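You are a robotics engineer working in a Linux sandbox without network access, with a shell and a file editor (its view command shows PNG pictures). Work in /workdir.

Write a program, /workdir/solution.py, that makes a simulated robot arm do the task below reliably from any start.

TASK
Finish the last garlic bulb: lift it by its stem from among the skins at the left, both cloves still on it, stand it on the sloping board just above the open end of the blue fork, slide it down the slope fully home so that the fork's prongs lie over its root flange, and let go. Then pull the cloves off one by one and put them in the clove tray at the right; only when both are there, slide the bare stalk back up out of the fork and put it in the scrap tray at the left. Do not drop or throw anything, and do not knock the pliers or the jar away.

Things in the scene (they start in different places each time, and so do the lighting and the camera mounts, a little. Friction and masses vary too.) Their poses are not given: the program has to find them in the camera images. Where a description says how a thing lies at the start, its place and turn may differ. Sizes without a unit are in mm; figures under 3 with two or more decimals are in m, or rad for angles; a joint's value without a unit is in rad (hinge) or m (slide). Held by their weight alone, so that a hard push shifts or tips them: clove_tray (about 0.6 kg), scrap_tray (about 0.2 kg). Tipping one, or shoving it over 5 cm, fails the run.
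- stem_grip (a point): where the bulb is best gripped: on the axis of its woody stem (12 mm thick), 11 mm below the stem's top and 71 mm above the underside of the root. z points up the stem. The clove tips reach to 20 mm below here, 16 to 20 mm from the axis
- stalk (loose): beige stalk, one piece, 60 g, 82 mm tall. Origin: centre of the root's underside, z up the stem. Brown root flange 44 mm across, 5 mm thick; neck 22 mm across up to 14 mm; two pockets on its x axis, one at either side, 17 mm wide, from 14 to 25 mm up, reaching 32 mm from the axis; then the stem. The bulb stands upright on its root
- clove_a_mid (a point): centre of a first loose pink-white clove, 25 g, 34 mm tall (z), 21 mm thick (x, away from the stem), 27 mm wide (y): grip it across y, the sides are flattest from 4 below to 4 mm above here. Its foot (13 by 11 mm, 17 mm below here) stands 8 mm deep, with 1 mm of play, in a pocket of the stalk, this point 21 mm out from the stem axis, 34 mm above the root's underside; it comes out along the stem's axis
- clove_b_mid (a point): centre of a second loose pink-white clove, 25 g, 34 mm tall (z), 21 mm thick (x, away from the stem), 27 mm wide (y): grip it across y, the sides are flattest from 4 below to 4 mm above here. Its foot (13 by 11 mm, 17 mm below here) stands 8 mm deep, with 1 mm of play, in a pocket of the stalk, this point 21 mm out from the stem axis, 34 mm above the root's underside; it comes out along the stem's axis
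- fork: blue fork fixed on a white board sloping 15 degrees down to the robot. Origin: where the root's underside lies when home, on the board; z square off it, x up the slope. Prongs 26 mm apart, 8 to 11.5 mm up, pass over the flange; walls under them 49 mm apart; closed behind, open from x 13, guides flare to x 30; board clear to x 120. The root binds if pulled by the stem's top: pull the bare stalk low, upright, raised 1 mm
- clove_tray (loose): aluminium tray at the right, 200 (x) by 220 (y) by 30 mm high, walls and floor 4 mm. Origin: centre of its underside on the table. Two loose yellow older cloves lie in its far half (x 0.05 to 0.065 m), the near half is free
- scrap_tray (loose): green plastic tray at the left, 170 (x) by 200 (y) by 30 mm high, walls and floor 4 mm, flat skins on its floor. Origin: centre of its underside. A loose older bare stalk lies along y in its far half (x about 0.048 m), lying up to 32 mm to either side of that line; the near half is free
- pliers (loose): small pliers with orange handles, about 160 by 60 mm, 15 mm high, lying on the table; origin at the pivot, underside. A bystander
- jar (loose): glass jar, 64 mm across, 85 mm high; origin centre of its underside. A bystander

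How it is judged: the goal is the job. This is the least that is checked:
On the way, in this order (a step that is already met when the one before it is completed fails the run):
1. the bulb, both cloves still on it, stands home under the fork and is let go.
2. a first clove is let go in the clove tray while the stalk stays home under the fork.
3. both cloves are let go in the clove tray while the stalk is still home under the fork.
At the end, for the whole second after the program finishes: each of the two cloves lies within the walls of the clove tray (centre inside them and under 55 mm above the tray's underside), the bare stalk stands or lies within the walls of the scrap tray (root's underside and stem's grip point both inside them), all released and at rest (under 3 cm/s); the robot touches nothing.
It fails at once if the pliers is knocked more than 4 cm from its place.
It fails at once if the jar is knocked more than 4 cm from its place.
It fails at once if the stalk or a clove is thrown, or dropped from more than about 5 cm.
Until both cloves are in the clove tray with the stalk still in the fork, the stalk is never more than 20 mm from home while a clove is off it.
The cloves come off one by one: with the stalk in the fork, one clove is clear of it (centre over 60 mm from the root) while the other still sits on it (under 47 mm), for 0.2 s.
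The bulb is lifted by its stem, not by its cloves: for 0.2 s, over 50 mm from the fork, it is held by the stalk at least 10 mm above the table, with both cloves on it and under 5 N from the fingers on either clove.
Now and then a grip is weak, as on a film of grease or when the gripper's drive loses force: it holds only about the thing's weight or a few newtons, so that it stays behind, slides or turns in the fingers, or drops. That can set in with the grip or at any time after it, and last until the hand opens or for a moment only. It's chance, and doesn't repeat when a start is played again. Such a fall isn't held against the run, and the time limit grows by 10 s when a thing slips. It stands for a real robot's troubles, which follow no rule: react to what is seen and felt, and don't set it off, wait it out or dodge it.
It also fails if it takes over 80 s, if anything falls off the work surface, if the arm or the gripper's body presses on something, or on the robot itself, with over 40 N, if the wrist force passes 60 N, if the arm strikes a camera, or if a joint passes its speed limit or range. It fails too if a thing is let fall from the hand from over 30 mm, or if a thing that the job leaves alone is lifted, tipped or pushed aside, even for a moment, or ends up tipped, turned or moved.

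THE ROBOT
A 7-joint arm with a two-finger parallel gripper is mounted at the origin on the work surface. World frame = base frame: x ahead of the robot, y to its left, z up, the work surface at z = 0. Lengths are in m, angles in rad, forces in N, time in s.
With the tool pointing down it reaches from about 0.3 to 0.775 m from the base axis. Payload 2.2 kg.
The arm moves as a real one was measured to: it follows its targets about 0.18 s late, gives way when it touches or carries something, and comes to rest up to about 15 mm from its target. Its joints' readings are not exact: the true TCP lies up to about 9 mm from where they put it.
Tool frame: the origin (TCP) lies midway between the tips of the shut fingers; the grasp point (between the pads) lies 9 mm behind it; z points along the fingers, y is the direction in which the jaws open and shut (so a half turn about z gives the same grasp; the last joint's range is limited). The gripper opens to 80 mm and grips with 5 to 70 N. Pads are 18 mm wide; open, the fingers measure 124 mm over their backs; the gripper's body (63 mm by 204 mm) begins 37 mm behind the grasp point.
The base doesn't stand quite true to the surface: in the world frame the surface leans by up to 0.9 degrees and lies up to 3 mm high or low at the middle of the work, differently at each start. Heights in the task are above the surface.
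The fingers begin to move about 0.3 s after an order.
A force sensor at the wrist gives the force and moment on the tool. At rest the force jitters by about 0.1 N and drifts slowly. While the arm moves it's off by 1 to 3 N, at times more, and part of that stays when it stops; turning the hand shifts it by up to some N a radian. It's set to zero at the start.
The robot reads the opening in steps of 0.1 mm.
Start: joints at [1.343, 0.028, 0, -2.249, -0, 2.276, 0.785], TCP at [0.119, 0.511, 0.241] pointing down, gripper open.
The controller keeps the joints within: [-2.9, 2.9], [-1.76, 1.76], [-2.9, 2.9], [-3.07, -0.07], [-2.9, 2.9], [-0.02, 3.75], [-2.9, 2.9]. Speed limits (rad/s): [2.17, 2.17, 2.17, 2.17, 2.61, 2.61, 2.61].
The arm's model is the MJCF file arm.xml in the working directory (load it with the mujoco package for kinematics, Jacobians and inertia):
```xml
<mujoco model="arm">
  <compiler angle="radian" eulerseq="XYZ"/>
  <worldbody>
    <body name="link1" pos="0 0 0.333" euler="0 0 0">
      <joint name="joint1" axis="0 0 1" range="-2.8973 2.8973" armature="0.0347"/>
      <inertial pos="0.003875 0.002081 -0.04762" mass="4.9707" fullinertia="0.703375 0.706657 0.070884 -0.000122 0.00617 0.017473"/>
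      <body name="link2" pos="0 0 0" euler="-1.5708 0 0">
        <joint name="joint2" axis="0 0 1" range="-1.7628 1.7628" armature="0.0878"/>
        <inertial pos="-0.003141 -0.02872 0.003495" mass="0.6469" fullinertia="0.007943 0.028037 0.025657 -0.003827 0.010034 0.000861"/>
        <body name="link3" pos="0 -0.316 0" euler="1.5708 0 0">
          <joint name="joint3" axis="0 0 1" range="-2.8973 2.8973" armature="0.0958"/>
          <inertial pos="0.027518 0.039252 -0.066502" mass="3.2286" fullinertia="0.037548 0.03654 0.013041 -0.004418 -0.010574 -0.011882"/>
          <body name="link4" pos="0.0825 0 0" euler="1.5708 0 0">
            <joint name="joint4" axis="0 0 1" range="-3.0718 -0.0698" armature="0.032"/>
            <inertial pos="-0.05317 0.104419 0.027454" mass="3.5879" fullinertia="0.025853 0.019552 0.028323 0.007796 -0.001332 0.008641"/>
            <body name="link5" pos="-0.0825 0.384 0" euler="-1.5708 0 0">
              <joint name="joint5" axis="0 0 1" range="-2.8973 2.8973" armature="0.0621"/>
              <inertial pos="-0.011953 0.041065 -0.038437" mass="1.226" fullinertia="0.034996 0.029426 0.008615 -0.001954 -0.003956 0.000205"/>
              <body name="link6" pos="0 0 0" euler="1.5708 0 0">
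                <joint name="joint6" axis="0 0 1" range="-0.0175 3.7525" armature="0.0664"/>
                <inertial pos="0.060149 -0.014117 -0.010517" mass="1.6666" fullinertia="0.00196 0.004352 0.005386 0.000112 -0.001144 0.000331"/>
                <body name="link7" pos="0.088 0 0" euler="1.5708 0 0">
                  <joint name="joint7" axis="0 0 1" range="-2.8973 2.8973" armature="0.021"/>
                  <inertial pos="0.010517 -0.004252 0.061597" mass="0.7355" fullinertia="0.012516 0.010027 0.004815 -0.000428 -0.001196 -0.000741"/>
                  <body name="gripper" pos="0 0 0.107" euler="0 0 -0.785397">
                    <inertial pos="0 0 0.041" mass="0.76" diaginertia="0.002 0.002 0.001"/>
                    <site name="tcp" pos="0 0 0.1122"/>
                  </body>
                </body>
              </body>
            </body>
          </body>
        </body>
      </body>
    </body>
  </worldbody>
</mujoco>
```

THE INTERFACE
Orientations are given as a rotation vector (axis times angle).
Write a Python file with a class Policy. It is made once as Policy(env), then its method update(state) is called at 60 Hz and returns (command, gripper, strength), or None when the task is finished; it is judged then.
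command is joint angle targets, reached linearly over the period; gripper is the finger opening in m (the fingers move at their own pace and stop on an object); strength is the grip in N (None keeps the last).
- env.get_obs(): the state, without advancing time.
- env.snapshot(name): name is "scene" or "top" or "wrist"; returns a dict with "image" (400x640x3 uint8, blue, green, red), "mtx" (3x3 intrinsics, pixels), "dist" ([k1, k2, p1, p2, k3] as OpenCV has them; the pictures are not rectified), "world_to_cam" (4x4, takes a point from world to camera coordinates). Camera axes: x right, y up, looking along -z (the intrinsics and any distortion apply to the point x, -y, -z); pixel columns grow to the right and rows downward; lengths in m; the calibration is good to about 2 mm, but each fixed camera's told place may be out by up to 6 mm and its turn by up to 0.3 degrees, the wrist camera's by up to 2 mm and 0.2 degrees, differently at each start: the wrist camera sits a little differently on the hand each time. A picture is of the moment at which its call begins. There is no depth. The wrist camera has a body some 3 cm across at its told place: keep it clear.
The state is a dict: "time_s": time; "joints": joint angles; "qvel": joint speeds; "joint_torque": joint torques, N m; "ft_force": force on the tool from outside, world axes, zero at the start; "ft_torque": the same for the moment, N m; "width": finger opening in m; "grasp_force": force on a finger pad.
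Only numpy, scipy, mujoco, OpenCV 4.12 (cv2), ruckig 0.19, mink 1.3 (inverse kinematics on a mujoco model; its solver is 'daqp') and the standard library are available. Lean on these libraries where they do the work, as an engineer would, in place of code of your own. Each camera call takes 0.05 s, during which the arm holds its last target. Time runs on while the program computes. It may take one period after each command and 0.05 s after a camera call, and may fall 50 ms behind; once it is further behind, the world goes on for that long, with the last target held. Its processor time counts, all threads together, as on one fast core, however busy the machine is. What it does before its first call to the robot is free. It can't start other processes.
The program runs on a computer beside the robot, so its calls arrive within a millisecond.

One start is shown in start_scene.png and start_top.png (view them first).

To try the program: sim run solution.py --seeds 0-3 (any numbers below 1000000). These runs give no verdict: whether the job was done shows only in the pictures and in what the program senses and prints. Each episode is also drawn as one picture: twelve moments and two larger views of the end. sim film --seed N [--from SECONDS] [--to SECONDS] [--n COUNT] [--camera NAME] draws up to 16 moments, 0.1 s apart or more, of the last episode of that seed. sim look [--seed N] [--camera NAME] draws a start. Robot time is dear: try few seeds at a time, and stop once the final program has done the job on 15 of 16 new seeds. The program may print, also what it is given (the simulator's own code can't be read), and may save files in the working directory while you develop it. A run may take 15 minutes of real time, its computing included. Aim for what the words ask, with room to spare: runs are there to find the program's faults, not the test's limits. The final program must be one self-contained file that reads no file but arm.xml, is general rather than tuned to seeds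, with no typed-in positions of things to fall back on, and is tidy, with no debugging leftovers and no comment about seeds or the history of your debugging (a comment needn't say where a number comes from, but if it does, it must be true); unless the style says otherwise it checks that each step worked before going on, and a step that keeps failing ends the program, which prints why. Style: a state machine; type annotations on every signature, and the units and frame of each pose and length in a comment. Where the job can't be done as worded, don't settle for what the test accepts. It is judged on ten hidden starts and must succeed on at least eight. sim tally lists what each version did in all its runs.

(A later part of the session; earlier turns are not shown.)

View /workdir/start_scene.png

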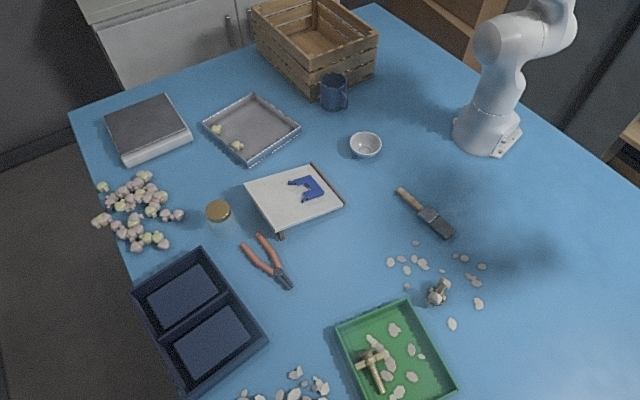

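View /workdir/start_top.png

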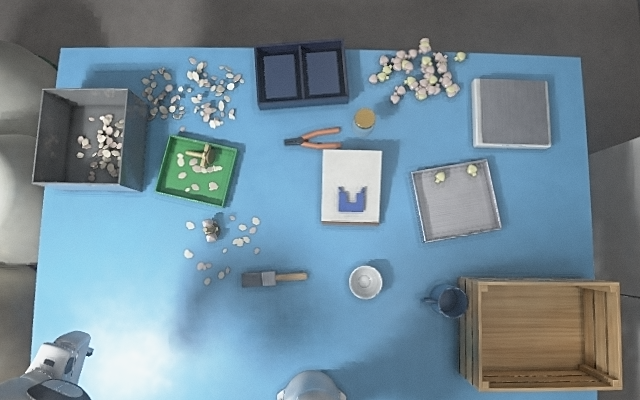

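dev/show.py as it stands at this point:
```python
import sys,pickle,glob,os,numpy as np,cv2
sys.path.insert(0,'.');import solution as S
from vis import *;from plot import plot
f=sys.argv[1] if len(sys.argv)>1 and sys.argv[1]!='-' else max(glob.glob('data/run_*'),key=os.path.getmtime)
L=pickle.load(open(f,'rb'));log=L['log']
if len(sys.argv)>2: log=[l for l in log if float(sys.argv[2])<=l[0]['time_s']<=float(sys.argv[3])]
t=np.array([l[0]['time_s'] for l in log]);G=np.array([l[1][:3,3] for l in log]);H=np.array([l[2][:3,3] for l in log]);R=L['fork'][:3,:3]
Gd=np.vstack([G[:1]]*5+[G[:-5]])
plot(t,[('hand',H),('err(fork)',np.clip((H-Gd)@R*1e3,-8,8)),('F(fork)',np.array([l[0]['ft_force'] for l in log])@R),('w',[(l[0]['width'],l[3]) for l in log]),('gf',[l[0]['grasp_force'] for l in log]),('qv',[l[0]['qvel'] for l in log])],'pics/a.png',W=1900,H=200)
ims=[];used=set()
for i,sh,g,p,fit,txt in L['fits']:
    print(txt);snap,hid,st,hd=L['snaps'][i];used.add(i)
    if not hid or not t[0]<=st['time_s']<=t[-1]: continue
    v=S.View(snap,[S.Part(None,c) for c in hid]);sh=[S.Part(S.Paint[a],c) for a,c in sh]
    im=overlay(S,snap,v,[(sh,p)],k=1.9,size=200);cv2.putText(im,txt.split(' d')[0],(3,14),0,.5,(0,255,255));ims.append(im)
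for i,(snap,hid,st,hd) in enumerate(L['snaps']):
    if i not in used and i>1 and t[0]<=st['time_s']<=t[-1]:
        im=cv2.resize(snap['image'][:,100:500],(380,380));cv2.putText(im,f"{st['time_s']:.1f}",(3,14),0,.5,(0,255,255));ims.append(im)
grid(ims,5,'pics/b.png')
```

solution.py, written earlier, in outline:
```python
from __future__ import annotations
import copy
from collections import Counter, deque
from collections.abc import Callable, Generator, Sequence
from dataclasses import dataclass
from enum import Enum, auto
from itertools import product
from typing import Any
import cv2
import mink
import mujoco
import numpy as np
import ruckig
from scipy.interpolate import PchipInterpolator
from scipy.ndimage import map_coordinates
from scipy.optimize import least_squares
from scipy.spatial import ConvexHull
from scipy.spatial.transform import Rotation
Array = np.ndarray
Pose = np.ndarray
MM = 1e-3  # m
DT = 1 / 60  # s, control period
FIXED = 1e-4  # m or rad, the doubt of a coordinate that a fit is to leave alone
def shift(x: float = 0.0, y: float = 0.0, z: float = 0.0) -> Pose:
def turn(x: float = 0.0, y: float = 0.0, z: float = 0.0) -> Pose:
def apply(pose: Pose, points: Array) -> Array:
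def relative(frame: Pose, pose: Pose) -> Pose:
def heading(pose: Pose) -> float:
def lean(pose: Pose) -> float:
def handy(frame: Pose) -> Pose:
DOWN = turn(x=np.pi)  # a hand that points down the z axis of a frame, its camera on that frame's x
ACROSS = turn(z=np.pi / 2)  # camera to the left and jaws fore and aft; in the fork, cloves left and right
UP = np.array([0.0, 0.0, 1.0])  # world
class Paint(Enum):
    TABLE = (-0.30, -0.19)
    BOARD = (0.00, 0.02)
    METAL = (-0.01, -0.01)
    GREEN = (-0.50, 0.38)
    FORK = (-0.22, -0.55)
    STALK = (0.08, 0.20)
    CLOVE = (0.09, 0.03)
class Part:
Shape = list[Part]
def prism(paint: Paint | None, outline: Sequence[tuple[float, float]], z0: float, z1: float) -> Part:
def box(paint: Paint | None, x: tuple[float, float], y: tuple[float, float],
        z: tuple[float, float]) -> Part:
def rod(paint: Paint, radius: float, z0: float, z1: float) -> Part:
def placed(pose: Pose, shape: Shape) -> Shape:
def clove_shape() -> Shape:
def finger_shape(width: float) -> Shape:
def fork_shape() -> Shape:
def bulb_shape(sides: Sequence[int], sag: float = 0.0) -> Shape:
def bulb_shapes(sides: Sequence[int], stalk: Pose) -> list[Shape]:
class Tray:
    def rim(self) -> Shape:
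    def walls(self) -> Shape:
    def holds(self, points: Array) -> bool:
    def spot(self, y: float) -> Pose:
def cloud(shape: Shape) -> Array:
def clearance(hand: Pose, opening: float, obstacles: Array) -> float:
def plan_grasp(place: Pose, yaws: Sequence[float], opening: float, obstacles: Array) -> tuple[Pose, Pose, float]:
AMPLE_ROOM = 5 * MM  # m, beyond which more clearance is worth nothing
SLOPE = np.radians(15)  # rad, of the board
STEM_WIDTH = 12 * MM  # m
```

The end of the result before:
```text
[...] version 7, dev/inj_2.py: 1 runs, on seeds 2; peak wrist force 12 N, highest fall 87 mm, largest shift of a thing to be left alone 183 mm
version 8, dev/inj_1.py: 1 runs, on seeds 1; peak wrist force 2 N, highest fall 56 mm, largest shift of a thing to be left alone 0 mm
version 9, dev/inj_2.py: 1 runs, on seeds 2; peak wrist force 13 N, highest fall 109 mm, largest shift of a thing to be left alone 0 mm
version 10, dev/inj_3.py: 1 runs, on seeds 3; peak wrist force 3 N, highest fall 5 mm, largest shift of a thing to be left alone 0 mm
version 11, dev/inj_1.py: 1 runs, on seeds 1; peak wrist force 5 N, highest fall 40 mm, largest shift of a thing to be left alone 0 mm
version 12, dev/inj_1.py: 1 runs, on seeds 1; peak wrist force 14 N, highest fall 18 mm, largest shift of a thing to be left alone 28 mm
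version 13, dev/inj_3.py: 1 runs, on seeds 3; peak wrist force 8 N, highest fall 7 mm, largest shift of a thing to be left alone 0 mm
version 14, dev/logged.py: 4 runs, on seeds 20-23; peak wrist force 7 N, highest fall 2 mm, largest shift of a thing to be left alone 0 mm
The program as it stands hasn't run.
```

```bash
cd /workdir && cat > dev/seat.py <<'E'
import sys,pickle,glob,numpy as np,cv2
sys.path.insert(0,'.');from solution import *
np.set_printoptions(precision=2,suppress=True)
ims=[]
for f in sorted(glob.glob('data/run_*')):
    try: L=pickle.load(open(f,'rb'))
    except Exception as e: print(f,e);continue
    st=L['steps']
    for (t0,n),(t1,_) in zip(st,st[1:]):
        if n!='INSPECT':continue
        fs=[x for x in L['fits'] if isinstance(x[0],int) and t0<L['snaps'][x[0]][2]['time_s']<=t1 and x[1][0][0]=='STALK']
        if not fs: continue
        x=max(fs,key=lambda x:x[4]);s=L['snaps'][x[0]];v=View(s[0],[Part(None,c) for c in s[1]]);p=x[3]
        pink=v.mask(Paint.CLOVE);warm=v.chroma[...,0]>0.025
        bare=cv2.dilate((v.draw(placed(p,STALK))>=0).astype(np.uint8),np.ones((3,3)))>0
        g=np.hypot(cv2.Sobel(v.grey,cv2.CV_32F,1,0),cv2.Sobel(v.grey,cv2.CV_32F,0,1))/8/v.grey
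        o=[]
        for k in(-1,1):
            body=v.draw(placed(p,bulb_shape([k],-.1*np.sign(p[2,1]))))==len(STALK);b=body&~bare
            core=cv2.erode(body.astype(np.uint8),np.ones((11,11)))>0
            o.append(f"pink {pink[body].mean():.2f} ring n{b.sum():4d} pink {pink[b].mean():.2f} warm {warm[b].mean():.2f} grad {g[core].mean():.3f}")
        print(f[9:16],f"{t0:4.0f} n{(len(x[1])-7)//2} f{x[4]:.2f}",' | '.join(o))
E
python dev/seat.py; python dev/show.py data/run_3728110.pkl 40 76 | tail -50
```

View /workdir/pics/b.png

```text
1160303   15 n2 f0.88 pink 0.89 ring n 405 pink 0.77 warm 0.79 grad 0.022 | pink 0.90 ring n 508 pink 0.66 warm 0.69 grad 0.016
1160303   21 n2 f0.72 pink 0.03 ring n 263 pink 0.03 warm 0.13 grad 0.110 | pink 0.85 ring n 393 pink 0.45 warm 0.51 grad 0.023
1283817   28 n2 f0.81 pink 0.88 ring n 339 pink 0.85 warm 0.85 grad 0.021 | pink 0.94 ring n 445 pink 0.88 warm 0.90 grad 0.019
1283817   34 n2 f0.70 pink 0.04 ring n 285 pink 0.00 warm 0.02 grad 0.053 | pink 0.96 ring n 418 pink 0.93 warm 0.94 grad 0.017
148428.   14 n2 f0.82 pink 0.95 ring n 445 pink 0.98 warm 0.98 grad 0.022 | pink 0.94 ring n 520 pink 0.97 warm 0.98 grad 0.015
148428.   33 n1 f0.82 pink 0.01 ring n 393 pink 0.00 warm 0.03 grad 0.095 | pink 0.94 ring n 463 pink 0.97 warm 0.97 grad 0.015
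2578290   15 n2 f0.79 pink 0.92 ring n 348 pink 0.96 warm 0.96 grad 0.020 | pink 0.95 ring n 459 pink 0.88 warm 0.88 grad 0.018
2578290   22 n2 f0.78 pink 0.88 ring n 356 pink 0.91 warm 0.91 grad 0.019 | pink 0.94 ring n 456 pink 0.96 warm 0.97 grad 0.017
2578290   28 n2 f0.73 pink 0.03 ring n 335 pink 0.00 warm 0.00 grad 0.063 | pink 0.93 ring n 450 pink 0.94 warm 0.95 grad 0.016
2578290   49 n1 f0.84 pink 0.05 ring n 320 pink 0.00 warm 0.00 grad 0.061 | pink 0.93 ring n 431 pink 0.95 warm 0.97 grad 0.017
2639996   16 n2 f0.87 pink 0.90 ring n 314 pink 0.74 warm 0.75 grad 0.022 | pink 0.84 ring n 434 pink 0.48 warm 0.53 grad 0.029
2639996   22 n2 f0.75 pink 0.02 ring n 277 pink 0.01 warm 0.10 grad 0.116 | pink 0.83 ring n 409 pink 0.44 warm 0.46 grad 0.026
2639996   37 n1 f0.90 pink 0.03 ring n 293 pink 0.00 warm 0.04 grad 0.119 | pink 0.82 ring n 415 pink 0.40 warm 0.44 grad 0.030
2639996   50 n0 f0.85 pink 0.04 ring n 390 pink 0.00 warm 0.01 grad 0.133 | pink 0.04 ring n 460 pink 0.00 warm 0.00 grad 0.183
2815475   15 n1 f0.67 pink 0.78 ring n 334 pink 0.74 warm 0.74 grad 0.024 | pink 0.82 ring n 457 pink 0.88 warm 0.88 grad 0.018
3494256   16 n2 f0.72 pink 0.91 ring n 321 pink 0.82 warm 0.96 grad 0.033 | pink 0.66 ring n 446 pink 0.17 warm 0.41 grad 0.014
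3494256   28 n1 f0.72 pink 0.59 ring n 317 pink 0.03 warm 0.03 grad 0.102 | pink 0.63 ring n 425 pink 0.10 warm 0.40 grad 0.014
3494256   35 n2 f0.65 pink 0.60 ring n 304 pink 0.03 warm 0.04 grad 0.101 | pink 0.66 ring n 431 pink 0.14 warm 0.32 grad 0.014
3494256   41 n2 f0.68 pink 0.59 ring n 267 pink 0.01 warm 0.03 grad 0.116 | pink 0.67 ring n 406 pink 0.18 warm 0.58 grad 0.015
3494256   47 n2 f0.67 pink 0.62 ring n 261 pink 0.03 warm 0.05 grad 0.115 | pink 0.73 ring n 397 pink 0.21 warm 0.46 grad 0.015
3557754   15 n2 f0.88 pink 0.88 ring n 371 pink 0.70 warm 0.77 grad 0.029 | pink 0.84 ring n 468 pink 0.52 warm 0.62 grad 0.025
3557754   27 n1 f0.90 pink 0.06 ring n 326 pink 0.00 warm 0.01 grad 0.103 | pink 0.85 ring n 443 pink 0.53 warm 0.64 grad 0.026
3557754   40 n0 f0.86 pink 0.06 ring n 367 pink 0.00 warm 0.01 grad 0.116 | pink 0.09 ring n 456 pink 0.00 warm 0.00 grad 0.132
3557754   48 n0 f0.83 pink 0.01 ring n 643 pink 0.00 warm 0.00 grad 0.132 | pink 0.05 ring n 710 pink 0.00 warm 0.00 grad 0.103
3567023   17 n2 f0.82 pink 0.80 ring n 339 pink 0.73 warm 0.73 grad 0.042 | pink 0.77 ring n 457 pink 0.39 warm 0.46 grad 0.025
3567023   29 n1 f0.83 pink 0.01 ring n 330 pink 0.00 warm 0.02 grad 0.097 | pink 0.78 ring n 434 pink 0.45 warm 0.53 grad 0.025
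3567023   41 n0 f0.86 pink 0.04 ring n 349 pink 0.00 warm 0.00 grad 0.102 | pink 0.03 ring n 448 pink 0.00 warm 0.00 grad 0.121
3567023   51 n0 f0.81 pink 0.00 ring n 648 pink 0.00 warm 0.00 grad 0.088 | pink 0.00 ring n 715 pink 0.00 warm 0.00 grad 0.078
3728110   16 n2 f0.85 pink 0.89 ring n 333 pink 0.88 warm 0.88 grad 0.018 | pink 0.89 ring n 448 pink 0.75 warm 0.85 grad 0.018
3728110   28 n1 f0.88 pink 0.06 ring n 302 pink 0.00 warm 0.00 grad 0.118 | pink 0.87 ring n 426 pink 0.72 warm 0.78 grad 0.017
3728110   41 n0 f0.84 pink 0.05 ring n 298 pink 0.00 warm 0.00 grad 0.122 | pink 0.06 ring n 422 pink 0.00 warm 0.00 grad 0.158
3728110   50 n0 f0.81 pink 0.00 ring n 658 pink 0.00 warm 0.00 grad 0.101 | pink 0.00 ring n 720 pink 0.00 warm 0.00 grad 0.098
3728110   58 n0 f0.80 pink 0.00 ring n 654 pink 0.00 warm 0.00 grad 0.107 | pink 0.00 ring n 733 pink 0.00 warm 0.00 grad 0.103
3728110   66 n0 f0.81 pink 0.00 ring n 664 pink 0.00 warm 0.00 grad 0.108 | pink 0.01 ring n 725 pink 0.00 warm 0.00 grad 0.104
5608053   14 n1 f0.74 pink 0.93 ring n 294 pink 0.89 warm 0.89 grad 0.017 | pink 0.81 ring n 431 pink 0.40 warm 0.41 grad 0.028
5608053   26 n0 f0.79 pink 0.06 ring n 325 pink 0.00 warm 0.00 grad 0.114 | pink 0.77 ring n 432 pink 0.31 warm 0.32 grad 0.029
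5608053   38 n-1 f0.82 pink 0.04 ring n 439 pink 0.00 warm 0.00 grad 0.144 | pink 0.05 ring n 483 pink 0.00 warm 0.00 grad 0.134
5608162   15 n1 f0.66 pink 0.89 ring n 314 pink 0.80 warm 0.80 grad 0.016 | pink 0.90 ring n 427 pink 0.83 warm 0.83 grad 0.017
5608162   26 n0 f0.65 pink 0.01 ring n 305 pink 0.00 warm 0.00 grad 0.071 | pink 0.88 ring n 428 pink 0.79 warm 0.80 grad 0.017
5608162   39 n-1 f0.76 pink 0.01 ring n 342 pink 0.00 warm 0.00 grad 0.074 | pink 0.00 ring n 443 pink 0.00 warm 0.00 grad 0.103
5699677   15 n1 f0.47 pink 0.77 ring n 351 pink 0.75 warm 0.75 grad 0.024 | pink 0.82 ring n 470 pink 0.85 warm 0.85 grad 0.017
5699677   27 n0 f0.65 pink 0.00 ring n 336 pink 0.00 warm 0.00 grad 0.084 | pink 0.83 ring n 433 pink 0.85 warm 0.85 grad 0.017
5699677   40 n-1 f0.74 pink 0.00 ring n 368 pink 0.00 warm 0.00 grad 0.080 | pink 0.00 ring n 445 pink 0.00 warm 0.00 grad 0.081
5709892   15 n1 f0.70 pink 0.87 ring n 342 pink 0.85 warm 0.85 grad 0.043 | pink 0.92 ring n 458 pink 0.80 warm 0.84 grad 0.020
5709892   27 n0 f0.64 pink 0.03 ring n 358 pink 0.00 warm 0.01 grad 0.081 | pink 0.92 ring n 455 pink 0.78 warm 0.82 grad 0.020
5709892   40 n-1 f0.74 pink 0.03 ring n 378 pink 0.00 warm 0.02 grad 0.072 | pink 0.03 ring n 457 pink 0.00 warm 0.00 grad 0.108
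8010402   14 n2 f0.81 pink 0.89 ring n 336 pink 0.90 warm 0.91 grad 0.014 | pink 0.96 ring n 448 pink 0.97 warm 0.98 grad 0.014
8010402   37 n1 f0.83 pink 0.02 ring n 395 pink 0.00 warm 0.03 grad 0.094 | pink 0.94 ring n 454 pink 0.97 warm 0.97 grad 0.015
8010402   49 n0 f0.82 pink 0.01 ring n 384 pink 0.00 warm 0.04 grad 0.096 | pink 0.02 ring n 458 pink 0.00 warm 0.00 grad 0.169
8410715   14 n1 f0.88 pink 0.77 ring n 212 pink 0.61 warm 0.63 grad 0.040 | pink 0.85 ring n 121 pink 0.16 warm 0.24 grad 0.013
8410715   24 n0 f0.91 pink 0.00 ring n 216 pink 0.00 warm 0.00 grad 0.085 | pink 0.86 ring n 128 pink 0.17 warm 0.26 grad 0.012
8410715   36 n-1 f0.83 pink 0.00 ring n 192 pink 0.00 warm 0.00 grad 0.066 | pink 0.01 ring n 132 pink 0.00 warm 0.00 grad 0.095
0.0 FORK f1.00 d[ 1.9 -2.   0. ] r[0.  0.  2.5]
0.0 METAL f1.00 d[-1.6 -2.1 -0. ] r[-0.   0.  -2.2]
0.0 GREEN f1.00 d[-0.3  3.5 -0. ] r[-0.   0.  -2.4]
2.2 CLOVE f0.91 d[0.2 0.1 1.8] r[-0.  -0.   5.1]
3.0 CLOVE f0.88 d[-0.   0.3 -0. ] r[-0.   0.   0.4]
6.1 CLOVE f0.93 d[-0.  -0.8  0.7] r[ 0.1 -0.5 -0.1]
6.1 CLOVE f0.94 d[-0.  -0.9 -7.3] r[ 0.1 -0.5 -0.1]
6.1 CLOVE f0.91 d[ -0.1  -1.  -14.9] r[ 0.1 -0.5 -0. ]
10.4 CLOVE f0.78 d[-0.2 -0.2  1.5] r[ 0.1 -0.5 -0.2]
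10.4 CLOVE f0.75 d[-0.2 -0.2 -6.3] r[ 0.1 -0.7  0.1]
10.4 CLOVE f0.66 d[ -0.2  -0.3 -10.5] r[ 0.1 -1.9 -0.1]
10.4 CLOVE f0.79 d[-0.2 -0.1  1.5] r[ 0.1 -0.8  0.4]
10.4 CLOVE f0.78 d[-0.2 -0.1 -5.5] r[ 0.1 -1.   0.2]
10.4 CLOVE f0.68 d[-0.2 -0.4 -8.4] r[ 0.1 -2.7 -0.1]
10.4 FORK f0.99 d[1.1 1.5 3.7] r[-0.  -0.  -0.6]
11.2 FORK f1.00 d[0.4 0.2 0.2] r[-0.   0.  -0.2]
11.2 CLOVE f0.75 d[-0.2  0.   1.4] r[ 0.1 -0.7  0. ]
11.2 CLOVE f0.76 d[-0.2 -0.  -6.3] r[ 0.2 -0.8 -0. ]
11.2 CLOVE f0.65 d[-0.2 -0.  -8.9] r[ 0.1 -2.6 -0.1]
11.2 CLOVE f0.79 d[-0.2  0.1  1.4] r[ 0.1 -0.9  0.2]
11.2 CLOVE f0.77 d[-0.2  0.1 -6.4] r[ 0.1 -0.7  0.2]
11.2 CLOVE f0.68 d[ -0.3  -0.1 -11.6] r[ 0.2 -1.7 -0.1]
17.1 CLOVE f0.78 d[ 1.1  0.6 -0. ] r[-0.   0.  -0.4]
17.1 CLOVE f0.85 d[ 1.5 -0.2 -0. ] r[ 0.  0. -0.]
17.1 FORK f0.91 d[-1.7 -1.1 -0. ] r[-0.  -0.  -0.2]
23.7 METAL f0.99 d[ 8.6 -2.   1.8] r[-0.   0.   1.3]
27.8 METAL f1.00 d[-1.9 -1.5 -0.2] r[-0.   0.  -0.3]
29.2 CLOVE f0.85 d[ 0.2  1.2 -0. ] r[0.  0.  2.2]
29.2 CLOVE f0.88 d[ 0.6  0.7 -0. ] r[0.  0.  0.5]
29.2 FORK f0.99 d[-1.9 -1.   0. ] r[-0.   0.  -0.1]
36.9 METAL f0.93 d[-0.1  0.9 -0.1] r[-0.   0.   0.1]
40.6 METAL f1.00 d[ 0.  -0.9  0. ] r[-0.   0.  -0.1]
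42.3 STALK f0.84 d[ 1.3  0.7 -0. ] r[ 0.   0.  -0.2]
42.3 FORK f0.99 d[-2. -1.  0.] r[-0.   0.  -0.1]
48.4 STALK f0.71 d[ 0.3 -1.   6. ] r[-0.2 -1.2  0. ]
48.4 STALK f0.69 d[ 0.3 -1.  -1.7] r[-0.2 -1.3  0. ]
48.4 STALK f0.66 d[ 0.1 -1.  -6.6] r[-0.  -2.5 -0.4]
51.2 STALK f0.81 d[-4.5 -2.4 -0. ] r[0.  0.  1.7]
51.2 FORK f0.99 d[-1.3 -2.5  0. ] r[-0.  -0.  -0.2]
58.9 STALK f0.80 d[-4.5 -2.7 -0. ] r[0.  0.  0.9]
58.9 FORK f0.97 d[-1.3 -2.5  0. ] r[-0.  -0.  -0.2]
66.6 STALK f0.81 d[-4.1 -3.3 -0. ] r[0.  0.  0.5]
66.6 FORK f0.98 d[-1.2 -2.5  0. ] r[-0.  -0.  -0.2]
72.6 STALK f0.68 d[ 0.2 -0.5  5.6] r[-0.3 -1.5 -0.1]
72.6 STALK f0.72 d[ 0.2 -0.5 -1.9] r[-0.2 -1.6 -0.2]
72.6 STALK f0.62 d[ 0.2 -0.5 -6.6] r[-0.  -2.1 -0.4]
```

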